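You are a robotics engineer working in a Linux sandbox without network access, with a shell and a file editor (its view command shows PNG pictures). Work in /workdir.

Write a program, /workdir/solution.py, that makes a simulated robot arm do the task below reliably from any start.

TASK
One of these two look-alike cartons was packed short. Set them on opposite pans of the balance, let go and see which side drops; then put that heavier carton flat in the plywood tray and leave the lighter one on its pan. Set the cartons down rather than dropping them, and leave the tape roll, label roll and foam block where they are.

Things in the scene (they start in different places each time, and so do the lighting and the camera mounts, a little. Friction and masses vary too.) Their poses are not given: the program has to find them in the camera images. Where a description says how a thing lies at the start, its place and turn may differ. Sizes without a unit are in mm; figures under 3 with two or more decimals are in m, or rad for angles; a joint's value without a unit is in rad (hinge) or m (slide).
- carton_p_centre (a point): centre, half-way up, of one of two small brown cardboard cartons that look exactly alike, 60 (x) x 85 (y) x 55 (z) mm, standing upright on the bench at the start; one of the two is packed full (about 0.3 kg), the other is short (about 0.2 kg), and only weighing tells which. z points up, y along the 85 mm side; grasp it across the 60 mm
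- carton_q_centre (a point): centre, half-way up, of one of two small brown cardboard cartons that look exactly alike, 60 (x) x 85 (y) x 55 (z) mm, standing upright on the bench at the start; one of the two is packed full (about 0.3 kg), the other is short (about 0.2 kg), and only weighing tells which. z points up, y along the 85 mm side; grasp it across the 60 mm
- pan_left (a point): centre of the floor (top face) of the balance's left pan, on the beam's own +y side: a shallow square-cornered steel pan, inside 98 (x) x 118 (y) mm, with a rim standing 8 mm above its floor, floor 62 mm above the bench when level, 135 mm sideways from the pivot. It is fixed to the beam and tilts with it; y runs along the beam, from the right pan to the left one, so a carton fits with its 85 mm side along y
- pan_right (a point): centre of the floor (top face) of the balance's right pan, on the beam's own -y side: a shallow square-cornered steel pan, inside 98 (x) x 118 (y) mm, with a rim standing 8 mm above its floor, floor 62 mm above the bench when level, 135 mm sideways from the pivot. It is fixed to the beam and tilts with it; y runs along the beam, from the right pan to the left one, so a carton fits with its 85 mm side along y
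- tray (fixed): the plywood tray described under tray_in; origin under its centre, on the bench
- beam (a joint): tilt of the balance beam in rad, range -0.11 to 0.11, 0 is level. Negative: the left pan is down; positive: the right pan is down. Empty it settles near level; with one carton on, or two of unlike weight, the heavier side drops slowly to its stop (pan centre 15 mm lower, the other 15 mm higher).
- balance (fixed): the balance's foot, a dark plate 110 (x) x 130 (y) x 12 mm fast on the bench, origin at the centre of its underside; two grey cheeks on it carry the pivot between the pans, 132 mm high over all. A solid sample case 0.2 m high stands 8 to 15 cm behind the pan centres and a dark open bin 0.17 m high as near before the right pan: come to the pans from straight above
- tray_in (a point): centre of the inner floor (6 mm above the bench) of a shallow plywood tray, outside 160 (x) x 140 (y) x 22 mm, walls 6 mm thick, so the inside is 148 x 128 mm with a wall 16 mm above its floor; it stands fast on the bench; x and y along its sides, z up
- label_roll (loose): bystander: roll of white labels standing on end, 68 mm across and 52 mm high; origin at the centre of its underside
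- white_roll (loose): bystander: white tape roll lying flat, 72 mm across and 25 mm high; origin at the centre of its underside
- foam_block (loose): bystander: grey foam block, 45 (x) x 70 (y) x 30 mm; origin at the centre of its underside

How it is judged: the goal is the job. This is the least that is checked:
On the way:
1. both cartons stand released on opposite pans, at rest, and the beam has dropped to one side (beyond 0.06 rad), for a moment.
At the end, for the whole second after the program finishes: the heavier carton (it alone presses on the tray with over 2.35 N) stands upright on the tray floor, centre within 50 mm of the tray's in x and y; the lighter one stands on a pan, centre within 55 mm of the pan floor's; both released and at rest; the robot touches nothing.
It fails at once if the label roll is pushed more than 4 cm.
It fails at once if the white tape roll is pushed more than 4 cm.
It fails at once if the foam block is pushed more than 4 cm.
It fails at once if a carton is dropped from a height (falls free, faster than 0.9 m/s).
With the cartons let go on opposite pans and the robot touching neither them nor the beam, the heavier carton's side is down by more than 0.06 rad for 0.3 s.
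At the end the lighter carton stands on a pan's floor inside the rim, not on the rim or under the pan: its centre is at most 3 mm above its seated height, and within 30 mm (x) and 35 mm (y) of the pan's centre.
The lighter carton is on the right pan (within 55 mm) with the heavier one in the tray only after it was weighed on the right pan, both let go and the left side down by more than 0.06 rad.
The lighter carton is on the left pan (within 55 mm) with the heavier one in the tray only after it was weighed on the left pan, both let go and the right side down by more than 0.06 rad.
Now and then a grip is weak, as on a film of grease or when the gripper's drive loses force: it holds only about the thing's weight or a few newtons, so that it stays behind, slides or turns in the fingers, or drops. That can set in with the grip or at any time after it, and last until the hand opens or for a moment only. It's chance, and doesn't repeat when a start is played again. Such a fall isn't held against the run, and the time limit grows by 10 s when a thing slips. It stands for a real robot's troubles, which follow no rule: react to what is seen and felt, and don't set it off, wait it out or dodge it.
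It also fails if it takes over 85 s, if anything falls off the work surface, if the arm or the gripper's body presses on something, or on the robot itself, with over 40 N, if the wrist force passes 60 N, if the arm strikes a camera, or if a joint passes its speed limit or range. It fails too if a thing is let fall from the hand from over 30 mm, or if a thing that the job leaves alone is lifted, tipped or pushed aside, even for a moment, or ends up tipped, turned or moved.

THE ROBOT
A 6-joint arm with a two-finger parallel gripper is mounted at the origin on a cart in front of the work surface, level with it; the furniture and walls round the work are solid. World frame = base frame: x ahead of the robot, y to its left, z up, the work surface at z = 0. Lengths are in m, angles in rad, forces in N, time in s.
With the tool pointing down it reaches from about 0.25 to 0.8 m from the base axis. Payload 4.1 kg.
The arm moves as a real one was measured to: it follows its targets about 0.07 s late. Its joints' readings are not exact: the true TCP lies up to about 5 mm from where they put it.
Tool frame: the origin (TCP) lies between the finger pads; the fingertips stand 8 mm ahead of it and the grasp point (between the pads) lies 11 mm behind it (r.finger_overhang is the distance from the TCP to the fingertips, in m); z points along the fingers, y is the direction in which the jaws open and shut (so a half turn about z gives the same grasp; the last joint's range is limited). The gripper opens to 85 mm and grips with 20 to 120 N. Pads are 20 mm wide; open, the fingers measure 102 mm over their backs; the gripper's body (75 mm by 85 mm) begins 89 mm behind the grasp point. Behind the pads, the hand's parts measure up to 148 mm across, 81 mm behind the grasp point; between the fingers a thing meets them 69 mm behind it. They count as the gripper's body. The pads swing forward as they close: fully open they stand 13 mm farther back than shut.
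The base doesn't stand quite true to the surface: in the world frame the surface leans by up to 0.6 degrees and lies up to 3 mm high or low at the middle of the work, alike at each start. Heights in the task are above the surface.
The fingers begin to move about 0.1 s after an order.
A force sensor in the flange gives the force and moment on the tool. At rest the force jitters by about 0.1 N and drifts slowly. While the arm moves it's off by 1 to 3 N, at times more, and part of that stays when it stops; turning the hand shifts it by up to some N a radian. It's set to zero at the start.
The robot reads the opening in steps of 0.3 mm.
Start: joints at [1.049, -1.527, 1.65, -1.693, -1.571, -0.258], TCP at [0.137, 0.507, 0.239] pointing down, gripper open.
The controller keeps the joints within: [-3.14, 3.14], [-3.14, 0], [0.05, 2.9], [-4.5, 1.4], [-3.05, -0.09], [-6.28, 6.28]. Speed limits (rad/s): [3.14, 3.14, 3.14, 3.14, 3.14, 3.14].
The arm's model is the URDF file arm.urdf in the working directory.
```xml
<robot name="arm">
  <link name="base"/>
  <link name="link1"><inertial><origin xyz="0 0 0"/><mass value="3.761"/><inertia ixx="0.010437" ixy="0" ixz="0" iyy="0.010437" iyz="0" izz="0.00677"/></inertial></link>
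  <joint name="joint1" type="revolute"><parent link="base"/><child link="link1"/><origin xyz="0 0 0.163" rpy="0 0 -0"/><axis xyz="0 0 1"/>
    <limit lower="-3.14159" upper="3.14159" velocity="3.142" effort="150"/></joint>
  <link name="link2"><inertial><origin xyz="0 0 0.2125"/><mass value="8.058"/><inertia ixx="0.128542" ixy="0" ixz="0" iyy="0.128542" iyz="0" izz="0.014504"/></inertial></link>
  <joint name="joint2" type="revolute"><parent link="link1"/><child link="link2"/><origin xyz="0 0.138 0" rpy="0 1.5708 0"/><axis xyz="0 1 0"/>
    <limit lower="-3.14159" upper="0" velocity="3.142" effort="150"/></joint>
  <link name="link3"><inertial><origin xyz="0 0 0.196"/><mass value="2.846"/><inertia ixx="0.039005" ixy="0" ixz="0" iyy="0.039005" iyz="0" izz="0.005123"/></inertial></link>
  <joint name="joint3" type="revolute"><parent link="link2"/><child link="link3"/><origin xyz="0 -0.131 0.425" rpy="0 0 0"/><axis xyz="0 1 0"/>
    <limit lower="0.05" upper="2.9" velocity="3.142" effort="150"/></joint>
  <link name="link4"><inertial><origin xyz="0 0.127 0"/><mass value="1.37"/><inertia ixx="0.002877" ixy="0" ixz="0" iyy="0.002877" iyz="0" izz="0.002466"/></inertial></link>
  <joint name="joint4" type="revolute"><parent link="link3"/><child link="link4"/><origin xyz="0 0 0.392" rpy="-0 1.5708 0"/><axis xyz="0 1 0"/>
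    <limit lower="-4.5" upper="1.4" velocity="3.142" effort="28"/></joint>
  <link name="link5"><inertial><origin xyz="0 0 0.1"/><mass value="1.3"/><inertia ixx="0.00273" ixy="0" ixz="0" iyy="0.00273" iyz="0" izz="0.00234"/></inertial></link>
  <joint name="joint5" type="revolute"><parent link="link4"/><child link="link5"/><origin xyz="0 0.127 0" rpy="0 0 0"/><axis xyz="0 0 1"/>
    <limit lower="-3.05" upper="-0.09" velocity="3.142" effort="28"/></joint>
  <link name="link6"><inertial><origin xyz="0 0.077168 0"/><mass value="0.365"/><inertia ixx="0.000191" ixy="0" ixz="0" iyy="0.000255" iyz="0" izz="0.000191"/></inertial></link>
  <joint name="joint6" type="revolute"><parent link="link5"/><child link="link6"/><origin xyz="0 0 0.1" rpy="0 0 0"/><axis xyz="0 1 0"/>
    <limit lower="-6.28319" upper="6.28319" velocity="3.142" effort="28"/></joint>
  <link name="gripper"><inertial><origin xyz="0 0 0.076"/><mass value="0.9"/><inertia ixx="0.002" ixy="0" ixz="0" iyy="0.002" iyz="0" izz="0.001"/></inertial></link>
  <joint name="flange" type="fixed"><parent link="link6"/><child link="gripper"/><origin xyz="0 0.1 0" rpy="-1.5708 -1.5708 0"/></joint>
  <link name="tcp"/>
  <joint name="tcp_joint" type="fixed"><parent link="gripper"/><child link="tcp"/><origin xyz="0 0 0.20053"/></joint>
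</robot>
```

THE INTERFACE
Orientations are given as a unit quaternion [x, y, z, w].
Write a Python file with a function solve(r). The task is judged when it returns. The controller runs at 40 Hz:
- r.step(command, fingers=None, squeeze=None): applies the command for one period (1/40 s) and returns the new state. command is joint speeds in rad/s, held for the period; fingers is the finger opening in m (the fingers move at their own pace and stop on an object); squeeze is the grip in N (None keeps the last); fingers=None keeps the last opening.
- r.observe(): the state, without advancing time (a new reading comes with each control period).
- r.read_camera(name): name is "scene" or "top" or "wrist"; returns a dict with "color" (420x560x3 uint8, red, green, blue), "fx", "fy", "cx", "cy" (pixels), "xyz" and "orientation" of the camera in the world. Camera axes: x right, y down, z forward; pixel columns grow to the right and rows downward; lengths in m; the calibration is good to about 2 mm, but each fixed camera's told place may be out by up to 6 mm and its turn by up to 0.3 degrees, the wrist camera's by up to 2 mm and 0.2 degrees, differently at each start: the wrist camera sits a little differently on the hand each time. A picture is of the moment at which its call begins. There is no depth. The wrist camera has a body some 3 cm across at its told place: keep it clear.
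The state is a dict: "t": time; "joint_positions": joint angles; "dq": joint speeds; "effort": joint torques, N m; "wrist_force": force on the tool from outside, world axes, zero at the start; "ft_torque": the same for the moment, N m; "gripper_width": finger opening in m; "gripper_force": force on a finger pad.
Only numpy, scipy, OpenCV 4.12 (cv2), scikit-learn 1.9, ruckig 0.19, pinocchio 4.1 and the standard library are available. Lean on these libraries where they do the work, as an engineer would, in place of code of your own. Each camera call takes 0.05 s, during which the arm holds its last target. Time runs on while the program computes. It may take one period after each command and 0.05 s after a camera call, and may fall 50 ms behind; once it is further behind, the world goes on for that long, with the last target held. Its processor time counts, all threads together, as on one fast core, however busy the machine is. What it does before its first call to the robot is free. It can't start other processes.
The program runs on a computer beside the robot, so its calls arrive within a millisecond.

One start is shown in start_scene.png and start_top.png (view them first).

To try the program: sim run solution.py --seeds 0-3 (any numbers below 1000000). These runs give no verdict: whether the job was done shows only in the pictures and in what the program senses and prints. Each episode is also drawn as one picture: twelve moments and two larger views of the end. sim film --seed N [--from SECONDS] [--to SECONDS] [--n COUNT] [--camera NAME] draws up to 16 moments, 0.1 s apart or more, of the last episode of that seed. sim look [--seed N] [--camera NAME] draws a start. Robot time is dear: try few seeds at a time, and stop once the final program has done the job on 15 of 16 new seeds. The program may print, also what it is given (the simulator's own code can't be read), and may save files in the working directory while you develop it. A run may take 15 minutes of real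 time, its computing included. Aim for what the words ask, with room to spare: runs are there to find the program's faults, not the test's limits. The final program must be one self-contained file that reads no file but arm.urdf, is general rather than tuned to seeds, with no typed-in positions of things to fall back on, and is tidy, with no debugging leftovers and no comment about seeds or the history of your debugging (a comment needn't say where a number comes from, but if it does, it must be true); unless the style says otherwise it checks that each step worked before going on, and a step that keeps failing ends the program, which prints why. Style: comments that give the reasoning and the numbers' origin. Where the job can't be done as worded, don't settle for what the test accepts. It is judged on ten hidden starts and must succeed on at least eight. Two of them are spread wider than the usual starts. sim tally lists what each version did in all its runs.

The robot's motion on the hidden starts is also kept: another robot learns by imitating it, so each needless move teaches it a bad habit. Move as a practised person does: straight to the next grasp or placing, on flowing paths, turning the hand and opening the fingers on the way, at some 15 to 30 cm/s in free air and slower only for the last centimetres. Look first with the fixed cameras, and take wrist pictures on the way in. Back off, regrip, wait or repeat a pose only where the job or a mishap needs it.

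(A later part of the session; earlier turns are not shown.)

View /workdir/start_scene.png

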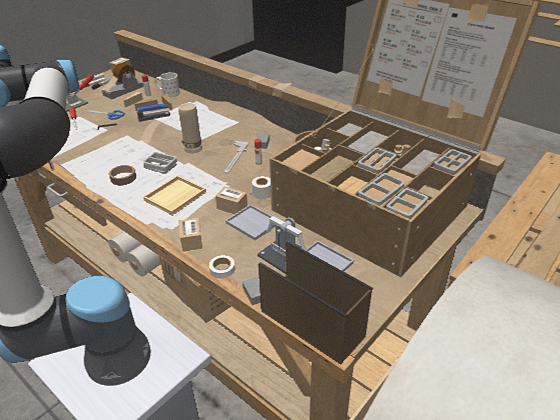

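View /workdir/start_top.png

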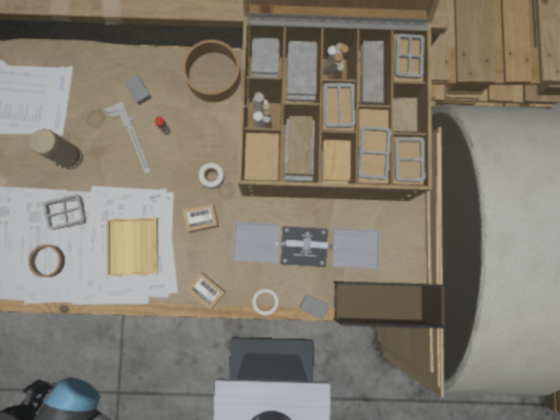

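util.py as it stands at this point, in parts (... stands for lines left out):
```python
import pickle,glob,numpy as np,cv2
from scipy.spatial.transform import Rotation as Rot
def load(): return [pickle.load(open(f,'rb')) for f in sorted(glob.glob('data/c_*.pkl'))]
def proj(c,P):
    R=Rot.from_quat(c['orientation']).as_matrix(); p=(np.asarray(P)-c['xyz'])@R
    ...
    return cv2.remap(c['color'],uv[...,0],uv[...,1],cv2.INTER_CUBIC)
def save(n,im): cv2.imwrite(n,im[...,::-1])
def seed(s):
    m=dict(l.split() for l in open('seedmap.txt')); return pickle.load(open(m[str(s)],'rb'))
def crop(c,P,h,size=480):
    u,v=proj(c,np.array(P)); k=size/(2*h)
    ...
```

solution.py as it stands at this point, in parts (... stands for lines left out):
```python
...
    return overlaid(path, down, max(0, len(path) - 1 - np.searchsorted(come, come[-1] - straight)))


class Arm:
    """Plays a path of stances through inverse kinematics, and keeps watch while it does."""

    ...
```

```bash
cd /workdir; python3 - <<'E'
s=open('solution.py').read()
a=s.index('def arch('); b=s.index('class Arm:')
s=s[:a]+'''def blend(waypoints, straight):
    """Strokes from waypoint to waypoint, overlapping so that each is `straight` metres on its own."""
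    path, start, spare = waypoints[0][None], 0, 0
    for delta in np.diff(waypoints, axis=0):
        if length(delta) > 1e-4:
            move = stroke(delta)
            gone = np.array([length(part) for part in move])
            start -= min(spare, np.searchsorted(gone, gone[-1] - straight))
            path = overlaid(path, move, start)
            start, spare = start + len(move) - 1, np.count_nonzero(gone > straight)
    return path


'''+s[b:]
s+='''

# ------------------------------------------------------------------------------ the model of the bench

REACH = ((0.25, -0.6), (0.8, 0.6))  # the part of the bench that is searched: what the arm can reach


def turns(step, low=0, high=360):
    return tuple(np.radians(np.arange(low, high, step)))


class Carton:
    """`side` is the pan it stands on, or 0. On a pan, `pose` is in the beam's frame and rides with it."""

    def __init__(self, pose, vague=False):
        self.pose, self.side, self.vague = pose, 0, vague


class Bench:
    """Where everything is, first as the top camera sees it."""

    def __init__(self, shot):
        self.first_shot, self.shift, self.tilt = shot, np.zeros(3), 0.0
        top = View(shot)
        (guess, _), = top.find(BALANCE_LOOK, REACH, PAN_FLOOR, 0.006, turns(4, -44, 45))
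        self.balance = shifted(guess, -PAN_FLOOR * EZ)
        if not self.refine_balance(top, slack=0.012, height=0.0, swing=0.0):
            raise Failure("the balance is not to be seen")
        (guess, _), = top.find(TRAY_LOOK, REACH, 2 * TRAY[2], 0.006, turns(6, 0, 180))
        self.tray, fit = top.refine(TRAY_EDGES, shifted(guess, -2 * TRAY[2] * EZ), 0.009)
        if not sound(fit, 0.5):
            raise Failure("the tray is not to be seen")
        self.cartons = [Carton(pose) for pose in self.find_cartons(top)]
        if not self.cartons:
            raise Failure("no carton is to be seen")
        if len(self.cartons) == 1:
            self.cartons.append(Carton(self.find_tucked([top]), vague=True))
        self.fixtures = self.find_walls(top) + self.find_bystanders(top)

    def find_cartons(self, top):
        pans, found = pan_boxes(self.balance, self.tilt), []
        for guess, _ in top.find(CARTON_LOOK, REACH, 2 * CARTON[2], 0.004, turns(12), 3):
            pose, fit = top.refine(CARTON_EDGES, shifted(guess, -CARTON[2] * EZ), 0.006, boxes=pans)
            if sound(fit, 0.8, 55):
                found.append(pose)
        return found[:2]

    def find_tucked(self, views):
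        """Place a carton that stands under a pan, from the corners that show.

        Each pose scores how much better the carton explains the visible cells than bare bench does.
        """
        cell, yaws, best = 0.0025, turns(6), []
        pans = pan_boxes(self.balance, self.tilt)
        others = [self.box(carton) for carton in self.cartons if not carton.vague]
        # The pans' edges are blurred in the picture: leave out 3 mm more all round.
        hiding = [Box(pose, half + 0.003) for pose, half in balance_boxes(self.balance, self.tilt)[:3] + others]
        look = CARTON_LOOK._replace(half=(0.054, 0.054))
        ground = channels([[BENCH]])[0, 0]
        for pan in pans:
            centre = pan.pose[:2, 3]
            grid = plan_grid(centre - 0.125, centre + 0.125, self.balance[2, 3] + 2 * CARTON[2], cell)
            evidence = 0.0
            for view in views:
                seen, plan = view.sees(grid, hiding), view.plan(grid)
                if seen.any():
                    bench = np.median(plan[seen], 0)
                    change = (plan - bench) * ground[0] / bench[0]
                    seen &= change[..., 0] > -0.5 * ground[0]
                    evidence = evidence + np.dstack([change, np.ones(seen.shape)]) * seen[..., None]
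            scores = []
            for yaw in yaws:
                change = painted(look, yaw, cell) - ground
                weights = np.dstack([2 * change, -(change ** 2).sum(-1)])
                scores.append(cv2.matchTemplate(np.float32(evidence), weights, cv2.TM_CCORR))
            best += peaks(scores, grid, yaws, 1, 1)
        return shifted(max(best, key=lambda match: match[1])[0], -CARTON[2] * EZ)

    def find_walls(self, top):
        """The case and the bin show as long dark bands behind and before the balance."""
        cell, (x, y) = 0.003, self.balance[:2, 3]
        bench = np.median(top.plan(plan_grid((x - 0.12, y - 0.2), (x + 0.12, y + 0.4), 0.0, cell))[..., 0])
        walls = []
        # The camera looks at the case's front, whose foot is the near edge, and down on the bin's rim.
        for away, seen_at, height in ((1, 0.0, CASE_TOP), (-1, BIN_TOP, BIN_TOP)):
            grid = plan_grid((0.05, y - 0.5), (0.2, y + 0.5), seen_at, cell)
            grid[..., 0] = x + away * grid[..., 0]
            dark = np.uint8(top.plan(grid)[..., 0] < 0.8 * bench)
            band = cv2.morphologyEx(dark, cv2.MORPH_OPEN, np.ones((1, int(0.16 / cell)), np.uint8))
            if not band.any():
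                raise Failure("the case or the bin beside the balance is not to be seen")
            row = np.flatnonzero(band.any(1))[0]
            ys = grid[0, band[row:row + 4].any(0), 1]
            xs = sorted((grid[row, 0, 0], grid[row, 0, 0] + away * 0.15))
            walls.append(block(np.eye(4), (xs[0], ys[0] - cell, 0), (xs[1], ys[-1] + cell, height)))
        # A board stands somewhere beyond the right pan: keep the hand and its camera this side of it.
        return [*walls, block(self.balance, (-0.15, -0.3, 0), (0.15, -PAN_ARM - PAN[1] - 0.015, 0.4))]

    def find_bystanders(self, top):
        boxes = []
        for look, (radius, height) in zip(ROLL_LOOKS, ROLLS):
            (pose, score), = top.find(look, REACH, height, 0.004, (0.0,))
            if score > 0.75:  # a square stands in for the roll, with a flat side to the nearer carton
                x, y = min((carton.pose[:2, 3] - pose[:2, 3] for carton in self.cartons), key=np.linalg.norm)
                boxes.append(block(pose @ frame(turn=np.arctan2(y, x) * EZ),
                                   (-radius, -radius, -height), (radius, radius, 0)))
        (pose, score), = top.find(FOAM_LOOK, REACH, 2 * FOAM[2], 0.006, turns(15, 0, 180))
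        if score > 0.75:
            boxes.append(Box(shifted(pose, -FOAM[2] * EZ), FOAM + 0.002))
        return boxes

    def refine_balance(self, view, slack=0.006, height=0.005, swing=0.04, boxes=()):
        def model(step):
            pose = nudged(self.balance, (*step[:3], 0, 0, step[3]))
            return joined(moved(FOOT_EDGES, pose), moved(PAN_EDGES, beam_frame(pose, self.tilt + step[4])))

        cells = 2 * int(slack / 0.003) + 1
        fit = view.fit(model, np.maximum((slack, slack, height, 3 * slack, swing), 1e-4), (cells, cells, 1, 3, 1),
                       [*boxes, *balance_boxes(self.balance, self.tilt)[2:4]])
        if sound(fit, 0.55, 20):
            self.balance = nudged(self.balance, (*fit.step[:3], 0, 0, fit.step[3]))
            self.tilt = np.clip(self.tilt + fit.step[4], -BEAM_STOP, BEAM_STOP)
        return sound(fit, 0.55, 20)

    def register(self, offset):
        """The top camera's error is much the same all over the bench: take it out of everything."""
        self.shift = offset
        self.balance, self.tray = shifted(self.balance, offset), shifted(self.tray, offset)
        self.fixtures = [Box(shifted(pose, offset), half) for pose, half in self.fixtures]
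        for carton in self.cartons:
            carton.pose = shifted(carton.pose, offset)

    @property
    def beam(self):
        return beam_frame(self.balance, self.tilt)

    def box(self, carton):
        return Box(self.beam @ carton.pose if carton.side else carton.pose, CARTON)

    def obstacles(self, without=None, tilt=None):
        surface = block(frame(self.shift[2] * EZ), (-2, -2, -1), (2, 2, 0))
        tray = Box(self.tray @ frame(TRAY[2] * EZ), TRAY)
        return [*balance_boxes(self.balance, self.tilt if tilt is None else tilt), surface, tray, *self.fixtures,
                *(self.box(carton) for carton in self.cartons if carton is not without)]

    def seated(self, pose, floor, inside):
        """Whether a carton stands upright within the walls round a floor, given by its centre."""
        local = np.linalg.inv(floor) @ pose
        extent = np.abs(local[:2, 3]) + np.abs(local[:2, :2]) @ CARTON[:2]
        return local[2, 2] > np.cos(0.2) and abs(local[2, 3] - CARTON[2]) < 0.02 and np.all(extent < inside + 0.001)

    def pan_floor(self, side):
        return self.beam @ frame((0, side * PAN_ARM, PAN_FLOOR))

    def in_tray(self, pose):
        return self.seated(pose, self.tray @ frame(TRAY_FLOOR * EZ), TRAY[:2] - 0.006)

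    def record(self, carton, pose):
        """Note where a carton is; one that is well inside a pan is put exactly on its floor."""
        carton.pose, carton.side, carton.vague = pose, 0, False
        for side in (LEFT, RIGHT):
            if self.seated(pose, self.pan_floor(side), PAN_INSIDE):
                local = np.linalg.inv(self.beam) @ pose
                yaw = np.arctan2(local[1, 0], local[0, 0])
                carton.pose, carton.side = frame((*local[:2, 3], PAN_FLOOR + CARTON[2]), yaw * EZ), side


# -------------------------------------------------------------------------------------------- planning

Grasp = namedtuple("Grasp", "cost pose opening")  # pose: the tool in the carton's frame


def grasp_table():
    """Grasps across the 60 mm, best first.

    The best is upright and central with the fingertips 20 mm off the carton's bottom: nearly all of
    the pad bears, and the tips clear the tray's 16 mm wall. The others are for a carton beside or
    under a pan: shallower, nearer one end, or with the hand slanting in over that end.
    """
    table = []
    for slant, along, rise, opening, flip in itertools.product(
            (0, 15, 30, 45, 55, 65), (0, 0.012, 0.022, 0.031, -0.012), (0, 0.007, 0.014), OPENINGS, (0, np.pi)):
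        for end in (0, np.pi):
            pad = frame(turn=end * EZ) @ frame((0, along, 0.0045 + rise), -np.radians(slant) * EX)
            tool = pad @ frame(turn=np.pi * EX) @ frame((0, 0, 0.012 - fingertip(0.06)), (np.pi / 2 + flip) * EZ)
            cost = slant / 15 + abs(along) / 0.015 + rise / 0.01 + (opening != OPENINGS[0]) / 2
            if slant or along > 0 or (along == 0 and end == 0):
                table.append(Grasp(cost, tool, opening))
    return sorted(table, key=lambda grasp: grasp.cost)


GRASPS = grasp_table()


def crowding(gap):
    """Cost of a clearance: none from 9 mm up, and out of the question below TIGHT."""
    return np.inf if gap < TIGHT else max(0.0, 0.009 - gap) / 0.003


def choose_grasp(arm, pose, obstacles, limit=np.inf):
    """The cheapest grasp with room for the hand, in the world; None if all cost more than `limit`."""
    best = None
    for grasp in GRASPS:
        if grasp.cost >= limit:
            break
        tool = pose @ grasp.pose
        stance = to_stance(tool)
        # The hand has to turn to the grasp, and then to +y for the pans.
        cost = grasp.cost + (abs(stance[3] - arm.path[-1, 3]) + abs(stance[3] - np.pi / 2)) / 2
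        if cost < limit:
            line = [tool @ frame(-back * EZ) for back in (0, 0.02, 0.05)]
            cost += crowding(gaps(line, hand_balls(grasp.opening), obstacles).min())
        if cost < limit and arm.reaches(stance):
            best, limit = Grasp(cost, tool, grasp.opening), cost
    return best


def is_clear(path, balls, obstacles):
    """Whether a path keeps MARGIN from everything, tapering to what there is room for at its ends."""
    path = np.r_[path[:-1:2], path[-1:]]
    gap = gaps(to_poses(path), balls, obstacles)
    need = MARGIN
    for end in (0, -1):
        away = np.linalg.norm(path[:, :2] - path[end, :2], axis=1)
        need = np.minimum(need, np.minimum(gap[end], TIGHT) - 0.002 + 0.4 * away[:, None])
    return np.all(gap >= need)


def plan_route(start, goal, approach, lift, balls, obstacles):
    """The lowest flowing path that rises by `lift`, crosses over and arrives along `approach`."""
    hover = goal - np.r_[approach, 0, 0, 0]
    slanted = np.linalg.norm(approach[:2]) > 0.02
    lowest = min(start[2] + lift, hover[2])
    for straight, height in itertools.product((0.03, 0.06, 1.0), np.arange(lowest, 0.33, 0.02)):
        leave, above = start.copy(), hover.copy()
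        leave[2], above[2] = max(start[2] + lift, height), max(hover[2], height)
        if not slanted:
            above[:2] = goal[:2]
        path = blend([start, leave, above, *([hover] if slanted else []), goal], straight)
        if is_clear(path, balls, obstacles):
            return path
    raise Mishap("there is no clear path")


def way_out(start, balls, obstacles):
    """The shortest level pull, just off the bench, after which a held carton can go straight up."""
    here = gaps(to_poses(start), balls, obstacles)[0]
    rise = np.outer(np.linspace(0, 0.09, 10), np.r_[EZ, 0, 0, 0])
    if np.all(gaps(to_poses(start + rise), balls, obstacles) >= np.minimum(here, TIGHT) - 0.002):
        return None
    for distance, heading in itertools.product(np.arange(0.02, 0.17, 0.02), turns(30)):
        pull = np.array([distance * np.cos(heading), distance * np.sin(heading), 0.004, 0, 0, 0])
        if (gaps(to_poses(start + pull + rise[1:]), balls, obstacles).min() > 0.01
                and np.all(gaps(to_poses(np.linspace(start, start + pull, 12)), balls, obstacles)
                           >= np.minimum(here, TIGHT) - 0.002)):
            return pull
    raise Mishap("the carton is boxed in")


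# --------------------------------------------------------------------------------------------- the job

class Job:
    def __init__(self, robot):
        self.arm = Arm(robot)
        self.bench = Bench(self.arm.shoot("top"))
        self.registered = False
        self.hold = None  # the held carton's pose in the tool frame
        self.heavy = None

    def say(self, text):
        print(f"{self.arm.state['t']:5.1f} s  {text}")

    def run(self):
        bench, mishaps = self.bench, 0
        while True:
            loose = [carton for carton in bench.cartons if not carton.side]
            try:
                if self.heavy:
                    carton = self.heavy
                    self.pick(carton)
                    self.place(carton, None)
                    return self.finish()
                if loose:
                    carton, side = self.next_move(loose)
                    self.pick(carton)
                    self.place(carton, side)
                else:
                    self.weigh(carton)
            except Mishap as mishap:
                self.say(f"mishap: {mishap}")
                mishaps += 1
                if mishaps > TRIES:
                    raise Failure(f"too many mishaps, the last being that {mishap}") from None
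                self.recover(carton)

    def next_move(self, loose):
        """Left pan first makes the shortest trip; right pan first lifts the left one off a carton."""
        bench = self.bench
        if len(loose) == 1:
            return loose[0], -sum(carton.side for carton in bench.cartons)

        def ease(carton, tilt):
            if carton.vague or gaps(carton.pose, carton_balls(np.eye(4)), pan_boxes(bench.balance, tilt)).min() < 0.002:
                return 20.0
            grasp = choose_grasp(self.arm, carton.pose, bench.obstacles(carton, tilt), limit=4.0)
            return grasp.cost if grasp else 6.0

        def cost(option):
            first, second, side = option
            return (ease(first, bench.tilt) + ease(second, -side * BEAM_STOP) + (side == RIGHT) + 50 * first.vague
                    + np.linalg.norm(first.pose[:2, 3] - self.arm.path[0, :2]))

        first, _, side = min(((*order, side) for order in (loose, loose[::-1]) for side in (LEFT, RIGHT)), key=cost)
        return first, side

    # ---- moving

    def balls(self, opening):
        hand = hand_balls(opening)
        return hand if self.hold is None else np.r_[hand, carton_balls(self.hold)]

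    def go(self, goal, approach, obstacles):
        """Queue a route from the end of the present path, starting as that path dies away."""
        arm = self.arm
        start, balls = arm.path[-1], self.balls(0.06 if arm.holding else arm.fingers)
        among_things = gaps(to_poses(start), balls, obstacles).min() < MARGIN
        route = plan_route(start, to_stance(goal), approach, 0.055 * among_things, balls, obstacles)
        arm.path = overlaid(arm.path, route - start, max(0, len(arm.path) - 6))

    def steer(self, goal):
        """Fold a small correction into the path under way; False if it is too large for that."""
        delta = to_stance(goal) - self.arm.path[-1]
        if length(delta) > 0.025:
            return False
        self.arm.add(delta)
        return True

    def open_hand(self, opening):
        arm = self.arm
        arm.fingers, arm.holding, self.hold = opening, False, None
        for _ in range(40):
            arm.tick()
            if arm.width > opening - 0.005:
                return
        raise Failure("the fingers do not open")

    def view_from_above(self, spot, height):
        """Bring the wrist camera, which is 75 mm to +y of the TCP, over a spot; take a picture."""
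        self.go(to_poses([*(spot[:2] - (0.02, 0.04)), height, np.pi / 2, 0, 0])[0], np.zeros(3), self.bench.obstacles())
        self.arm.run()
        return self.arm.look()

    # ---- picking

    def pick(self, carton):
        arm, bench = self.arm, self.bench
        if carton.vague:
            self.uncover(carton)
        for _ in range(TRIES):
            grasp = choose_grasp(arm, bench.box(carton).pose, bench.obstacles(carton))
            if grasp is None:
                raise Failure("there is no room to grasp the carton")
            hold = np.linalg.inv(grasp.pose) @ bench.box(carton).pose
            arm.fingers = arm.fingers or grasp.opening
            self.go(grasp.pose, 0.09 * grasp.pose[:3, 2], bench.obstacles())
            arm.run(leave=33)
            arm.fingers = grasp.opening
            self.sight(carton)
            goal = bench.box(carton).pose @ np.linalg.inv(hold)
            room = gaps(goal, hand_balls(grasp.opening), bench.obstacles(carton)).min()
            if room > TIGHT / 2 and self.steer(goal):
                break
            arm.brake()
        else:
            raise Mishap("the carton is never where it was last seen")
        arm.run(leave=2)  # the fingers take 0.1 s to start
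        self.close_hand()
        self.hold, carton.pose, carton.side = hold, bench.box(carton).pose, 0
        self.say(f"grasped a carton, {1000 * arm.width:.1f} mm across")

    def sight(self, carton):
        """Measure the carton on the way in, with a second picture if the first will not do."""
        arm, bench = self.arm, self.bench
        for _ in range(2):
            view = arm.look()
            slack = 0.009 if self.registered else 0.018  # the top camera's told pose allows some 15 mm
            before = bench.box(carton).pose
            pose, fit = view.refine(CARTON_EDGES, before, slack, 0.01, boxes=bench.obstacles(carton)[:4])
            self.say(f"DBG sight {fit} {arm.shot_pose[:3,3]}")
            if sound(fit):
                if not self.registered:
                    bench.register(pose[:3, 3] - before[:3, 3])
                    self.registered = True
                carton.pose = np.linalg.inv(bench.beam) @ pose if carton.side else pose
                return
        arm.brake()
        raise Mishap("the carton is not where it was expected")

    def uncover(self, carton):
        """With the pan over it raised, look at a hidden carton from near by."""
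        bench = self.bench
        view = self.view_from_above(carton.pose[:3, 3] + 0.03 * EY, 0.2)
        bench.refine_balance(view)
        top = View(bench.first_shot, bench.shift, [Box(p, h + 0.003) for p, h in pan_boxes(bench.balance, 0.0)])
        guess = bench.find_tucked([view, top])
        pose, fit = view.refine(CARTON_EDGES, guess, 0.003, turn=0.08, boxes=pan_boxes(bench.balance, bench.tilt))
        self.say(f"DBG uncover {fit} {guess[:3,3]} {np.arctan2(guess[1,0],guess[0,0])}")
        bench.record(carton, pose if sound(fit, count=10) else guess)

    def close_hand(self):
        arm = self.arm
        arm.fingers = 0.04
        widths = []
        for _ in range(40):
            arm.tick()
            widths.append(arm.width)
            if len(widths) > 6 and widths[-3] - widths[-1] < 0.0005:
                break
        if abs(arm.width - 2 * CARTON[0]) > 0.004:
            raise Mishap(f"the fingers closed to {1000 * arm.width:.0f} mm, not on the carton's sides")
        arm.holding = True

    # ---- placing

    def choose_seat(self, carton, side):
        """The carton's pose on the floor it is bound for, and how far the fingers may open there."""
        bench, options = self.bench, []
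        obstacles = bench.obstacles(carton)
        # On a pan there are 19 mm to spare each side; 8 may be spent to keep off the case or the bin.
        seats = ([frame((x, side * 0.002, CARTON[2]), yaw * EZ) for x in (0, -0.004, 0.004, -0.008, 0.008)
                  for yaw in (0, np.pi)] if side else [frame(CARTON[2] * EZ, yaw * EZ) for yaw in turns(90)])
        tools = [self.floor(side) @ seat @ np.linalg.inv(self.hold) for seat in seats]
        for opening in OPENINGS:
            for seat, tool, gap in zip(seats, tools, gaps(tools, hand_balls(opening), obstacles[2:5] + obstacles[6:]).min(1)):
                turning = length((to_stance(tool) - self.arm.path[-1]) * (0, 0, 0, 1, 1, 1)) / 0.19
                cost = turning + abs(seat[0, 3]) / 0.008 + (opening != OPENINGS[0]) / 2 + max(0.0, 0.012 - gap) / 0.002
                options.append((cost, seat, opening, tool))
        for _, seat, opening, tool in sorted(options, key=lambda option: option[0]):
            if self.arm.reaches(to_stance(tool)):
                return seat, opening
        raise Failure("the carton cannot be brought to its place")

    def floor(self, side):
        return self.bench.pan_floor(side) if side else self.bench.tray @ frame(TRAY_FLOOR * EZ)

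    def place(self, carton, side):
        """Carry the held carton to a pan, or with no side to the tray, set it down and let go."""
        arm, bench = self.arm, self.bench

        def goal(above):
            return self.floor(side) @ frame(above * EZ) @ seat @ np.linalg.inv(self.hold)

        pull = way_out(arm.path[-1], self.balls(0.06), bench.obstacles(carton))
        if pull is not None:
            arm.add(pull, 0.15)
        seat, opening = self.choose_seat(carton, side)
        self.go(goal(0.005), -0.055 * EZ, bench.obstacles(carton))
        arm.run(leave=27)
        self.check_hold_and_place(carton, side)
        if not self.steer(goal(0.005)):
            arm.brake()
            seat, opening = self.choose_seat(carton, side)
            self.go(goal(0.005), -0.03 * EZ, bench.obstacles(carton))
        arm.run(leave=6)
        if side:
            # A raised pan is pressed down to level, so that the beam starts with no head start either
            # way. It gives under the carton, so 2 mm beyond is sure contact at next to no force.
            bench.tilt = 0.0 if side * bench.tilt > 0 else bench.tilt
            arm.add(to_stance(goal(-0.002)) - arm.path[-1], 1.6 * CREEP)
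            arm.run(touch=10.0)
        else:
            arm.add(to_stance(goal(-0.008)) - arm.path[-1], CREEP)
            touched = arm.run(touch=5.0)
            self.say(f"DBG touch {touched} {(arm.pose-goal(0))[:3,3]}")
        expected = arm.pose @ self.hold
        self.open_hand(opening)
        pose, fit = arm.look().refine(CARTON_EDGES, expected, 0.006, 0.012, lean=0.05)
        self.say(f"DBG released {fit} {into(self.floor(side),pose[:3,3])}")
        bench.record(carton, pose if sound(fit) else expected)
        if not sound(fit) or not (carton.side == side if side else bench.in_tray(pose)):
            raise Mishap("the carton is not properly in its place")
        self.say("set it " + {LEFT: "on the left pan", RIGHT: "on the right pan", None: "in the tray"}[side])
        if side and not all(other.side for other in bench.cartons):
            bench.tilt = -side * BEAM_STOP

    def check_hold_and_place(self, carton, side):
        """One picture on the way down shows if the carton has moved in the fingers, and where it is to go."""
        arm, bench = self.arm, self.bench
        view = arm.look()
        tool = arm.shot_pose

        def slid(step):
            return frame(step[:3], step[3] * EY) @ self.hold

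        # A weak grip lets the carton slide down between the pads or swing about their axis.
        for drop, swing in itertools.product((0, 0.015), (0, 0.25, -0.25, 0.5, -0.5, 0.75, -0.75)):
            guess = np.array([0, 0, drop, swing])
            fit = view.fit(lambda step: moved(CARTON_EDGES, tool @ slid(guess + step)),
                           (0.009, 0.003, 0.01, 0.12), (7, 3, 5, 3))
            if sound(fit):
                self.hold = slid(guess + fit.step)
                break
            arm.brake()
        else:
            raise Mishap("the carton has turned in the fingers")
        self.say(f"DBG hold {fit} {guess}")
        hiding = [Box(tool @ self.hold, CARTON + 0.002), *(bench.box(c) for c in bench.cartons if c is not carton)]
        if side:
            b=bench.balance
            ok=bench.refine_balance(view, boxes=hiding)
            self.say(f"DBG balance {ok} {(bench.balance-b)[:3,3]} {bench.tilt}")
        else:
            pose, fit = view.refine(TRAY_EDGES, bench.tray, 0.009, 0.003, turn=0.03, boxes=hiding)
            self.say(f"DBG tray {fit}")
            if sound(fit, 0.6, 15):
                bench.tray = pose

    # ---- weighing

    def weigh(self, carton):
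        """Lift the hand clear and read the beam's tilt from the height of the carton under the camera."""
        arm, bench = self.arm, self.bench
        arm.add(np.r_[0.055 * EZ, 0, 0, 0])
        arm.run(leave=4)
        readings = []
        while len(readings) < 40:
            def model(step):
                return moved(CARTON_EDGES, beam_frame(bench.balance, step[0]) @ frame((*step[1:], 0)) @ carton.pose)

            fit = arm.look().fit(model, (1.2 * BEAM_STOP, 0.002, 0.002), (27, 3, 3))
            self.say(f"DBG weigh {fit}")
            if not sound(fit):
                raise Mishap("the carton on the pan is not to be seen")
            readings.append(fit.step[0])
            # Settled: well over to one side, and still for three readings 0.2 s apart.
            if len(readings) >= 3 and abs(readings[-1]) > 0.08 and np.ptp(readings[-3:]) < 0.012:
                bench.tilt = np.sign(readings[-1]) * BEAM_STOP
                down = LEFT if bench.tilt < 0 else RIGHT
                self.heavy, = (c for c in bench.cartons if c.side == down)
                return self.say(f"the {'left' if down == LEFT else 'right'} pan is down ({readings[-1]:+.3f} rad)")
            arm.wait(0.15)
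        raise Failure("the beam does not settle on either side")

    def finish(self):
        self.arm.add(np.r_[0.07 * EZ, 0, 0, 0])
        self.arm.run()
        self.say("done")

    def recover(self, carton):
        raise Failure("no recovery yet")


def solve(r):
    try:
        Job(r).run()
    except Failure as failure:
        print(f"giving up: {failure}")
'''
open('solution.py','w').write(s)
E
cat > off.py <<'E'
from util import *
import time, solution as S
np.set_printoptions(precision=3,suppress=True,linewidth=200)
inv={v:k for k,v in (l.split() for l in open('seedmap.txt'))}
ims=[]
for k,f in enumerate(sorted(glob.glob('data/c_*.pkl'))):
    d=pickle.load(open(f,'rb')); t=time.process_time()
    try: b=S.Bench(d['top'])
    except S.Failure as e: print(k,e); continue
    name=inv.get(f,'i%d'%k)
    w=b.fixtures
    print(name,round(time.process_time()-t,2),[c.vague for c in b.cartons],'case',np.round([w[0].pose[0,3]-w[0].half[0],w[0].pose[1,3]+w[0].half[1]],3),'bin',np.round([w[1].pose[0,3]+w[1].half[0],w[1].pose[1,3]+w[1].half[1]],3),len(w))
    im=cv2.resize(d['top']['color'],None,fx=1.5,fy=1.5)
    for p,h in b.obstacles():
        if h[0]>1: continue
        q=S.apply(p,np.array([[1,1,1],[1,-1,1],[-1,-1,1],[-1,1,1]])*h); cv2.polylines(im,[np.int32(proj(d['top'],q)*1.5+.75)],True,(255,0,0))
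    im=im[200:500,110:610].copy(); cv2.putText(im,name,(5,20),0,0.7,(0,0,255),2); ims.append(im)
ims+=[ims[0]*0]*(-len(ims)%32)
for k in range(2): save(f'm{k}.png',np.vstack([np.hstack(ims[32*k+i:32*k+i+4]) for i in range(0,32,4)]))
E
python3 off.py
```

View /workdir/m0.png

View /workdir/m1.png

```text
i0 1.75 [False, True] case [0.661 0.116] bin [ 0.429 -0.133] 6
i1 0.84 [False, False] case [0.67  0.113] bin [ 0.435 -0.139] 6
i2 1.07 [False, False] case [0.665 0.106] bin [ 0.433 -0.146] 6
i3 1.01 [False, False] case [0.669 0.109] bin [ 0.434 -0.137] 6
i4 1.01 [False, False] case [0.66  0.113] bin [ 0.428 -0.133] 6
i5 1.07 [False, False] case [0.666 0.109] bin [ 0.431 -0.143] 6
i6 0.98 [False, False] case [0.665 0.11 ] bin [ 0.43  -0.139] 6
i7 0.94 [False, False] case [0.665 0.11 ] bin [ 0.433 -0.139] 6
i8 1.07 [False, False] case [0.671 0.111] bin [ 0.436 -0.138] 6
i9 1.63 [False, True] case [0.667 0.107] bin [ 0.432 -0.142] 6
i10 1.04 [False, False] case [0.659 0.108] bin [ 0.424 -0.141] 6
i11 1.03 [False, False] case [0.667 0.112] bin [ 0.432 -0.137] 6
i12 1.07 [False, False] case [0.664 0.112] bin [ 0.429 -0.137] 6
i13 1.08 [False, False] case [0.664 0.116] bin [ 0.432 -0.136] 6
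i14 1.04 [False, False] case [0.677 0.113] bin [ 0.439 -0.139] 6
i15 1.14 [False, False] case [0.665 0.111] bin [ 0.433 -0.138] 6
i16 1.04 [False, False] case [0.66  0.104] bin [ 0.425 -0.145] 6
i17 1.15 [False, False] case [0.668 0.115] bin [ 0.433 -0.134] 6
i18 1.74 [False, True] case [0.661 0.113] bin [ 0.426 -0.136] 6
i19 1.16 [False, False] case [0.669 0.117] bin [ 0.437 -0.135] 6
i20 1.14 [False, False] case [0.664 0.101] bin [ 0.429 -0.148] 6
i21 1.14 [False, False] case [ 0.591 -0.466] bin [ 0.437 -0.136] 6
i22 1.17 [False, False] case [ 0.566 -0.475] bin [ 0.43  -0.145] 6
i23 0.78 [False, False] case [0.666 0.102] bin [ 0.428 -0.144] 6
24 0.7 [False, False] case [0.662 0.118] bin [ 0.43  -0.134] 6
26 0.68 [False, False] case [0.657 0.114] bin [ 0.425 -0.138] 6
27 0.75 [False, False] case [ 0.561 -0.47 ] bin [ 0.437 -0.14 ] 6
25 0.69 [False, False] case [0.658 0.106] bin [ 0.426 -0.14 ] 6
29 0.72 [False, False] case [0.663 0.112] bin [ 0.431 -0.14 ] 6
28 0.66 [False, False] case [ 0.614 -0.463] bin [ 0.433 -0.136] 5
30 1.08 [False, True] case [0.659 0.105] bin [ 0.442 -0.414] 6
31 0.67 [False, False] case [ 0.577 -0.465] bin [ 0.435 -0.135] 6
34 1.28 [False, False] case [0.664 0.105] bin [ 0.429 -0.147] 6
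33 1.21 [False, False] case [ 0.575 -0.472] bin [ 0.43  -0.142] 6
35 1.18 [False, False] case [0.664 0.109] bin [ 0.429 -0.14 ] 5
32 1.2 [False, False] case [0.668 0.122] bin [ 0.433 -0.13 ] 6
37 1.2 [False, False] case [0.67  0.112] bin [ 0.435 -0.137] 6
38 1.7 [False, True] case [0.669 0.115] bin [ 0.434 -0.137] 6
36 1.06 [False, False] case [0.664 0.106] bin [ 0.429 -0.143] 6
39 1.05 [False, False] case [0.669 0.107] bin [ 0.434 -0.145] 5
40 1.08 [False, False] case [0.657 0.102] bin [ 0.425 -0.147] 6
41 1.54 [False, True] case [0.662 0.111] bin [ 0.427 -0.138] 6
42 1.19 [False, False] case [0.668 0.107] bin [ 0.433 -0.145] 6
43 1.16 [False, False] case [0.666 0.112] bin [ 0.434 -0.137] 6
45 1.17 [False, False] case [0.672 0.105] bin [ 0.437 -0.144] 6
44 1.14 [False, False] case [0.67  0.112] bin [ 0.435 -0.137] 6
47 1.2 [False, False] case [ 0.571 -0.463] bin [ 0.435 -0.136] 6
46 1.11 [False, False] case [0.667 0.106] bin [ 0.432 -0.14 ] 6
48 1.16 [False, False] case [ 0.626 -0.474] bin [ 0.436 -0.144] 6
49 0.82 [False, False] case [0.667 0.111] bin [ 0.432 -0.138] 6
50 0.82 [False, False] case [0.657 0.104] bin [ 0.425 -0.142] 6
51 0.72 [False, False] case [0.665 0.11 ] bin [ 0.43  -0.136] 5
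52 0.69 [False, False] case [0.67  0.101] bin [ 0.435 -0.145] 6
53 0.77 [False, False] case [0.665 0.107] bin [ 0.433 -0.148] 6
54 0.65 [False, False] case [0.671 0.108] bin [ 0.436 -0.141] 6
55 0.67 [False, False] case [0.657 0.108] bin [ 0.425 -0.138] 6
56 1.1 [False, False] case [ 0.615 -0.474] bin [ 0.437 -0.144] 6
57 1.15 [False, False] case [0.666 0.111] bin [ 0.431 -0.138] 6
58 1.14 [False, False] case [0.667 0.106] bin [ 0.435 -0.143] 6
59 1.06 [False, False] case [0.666 0.105] bin [ 0.431 -0.144] 6
```

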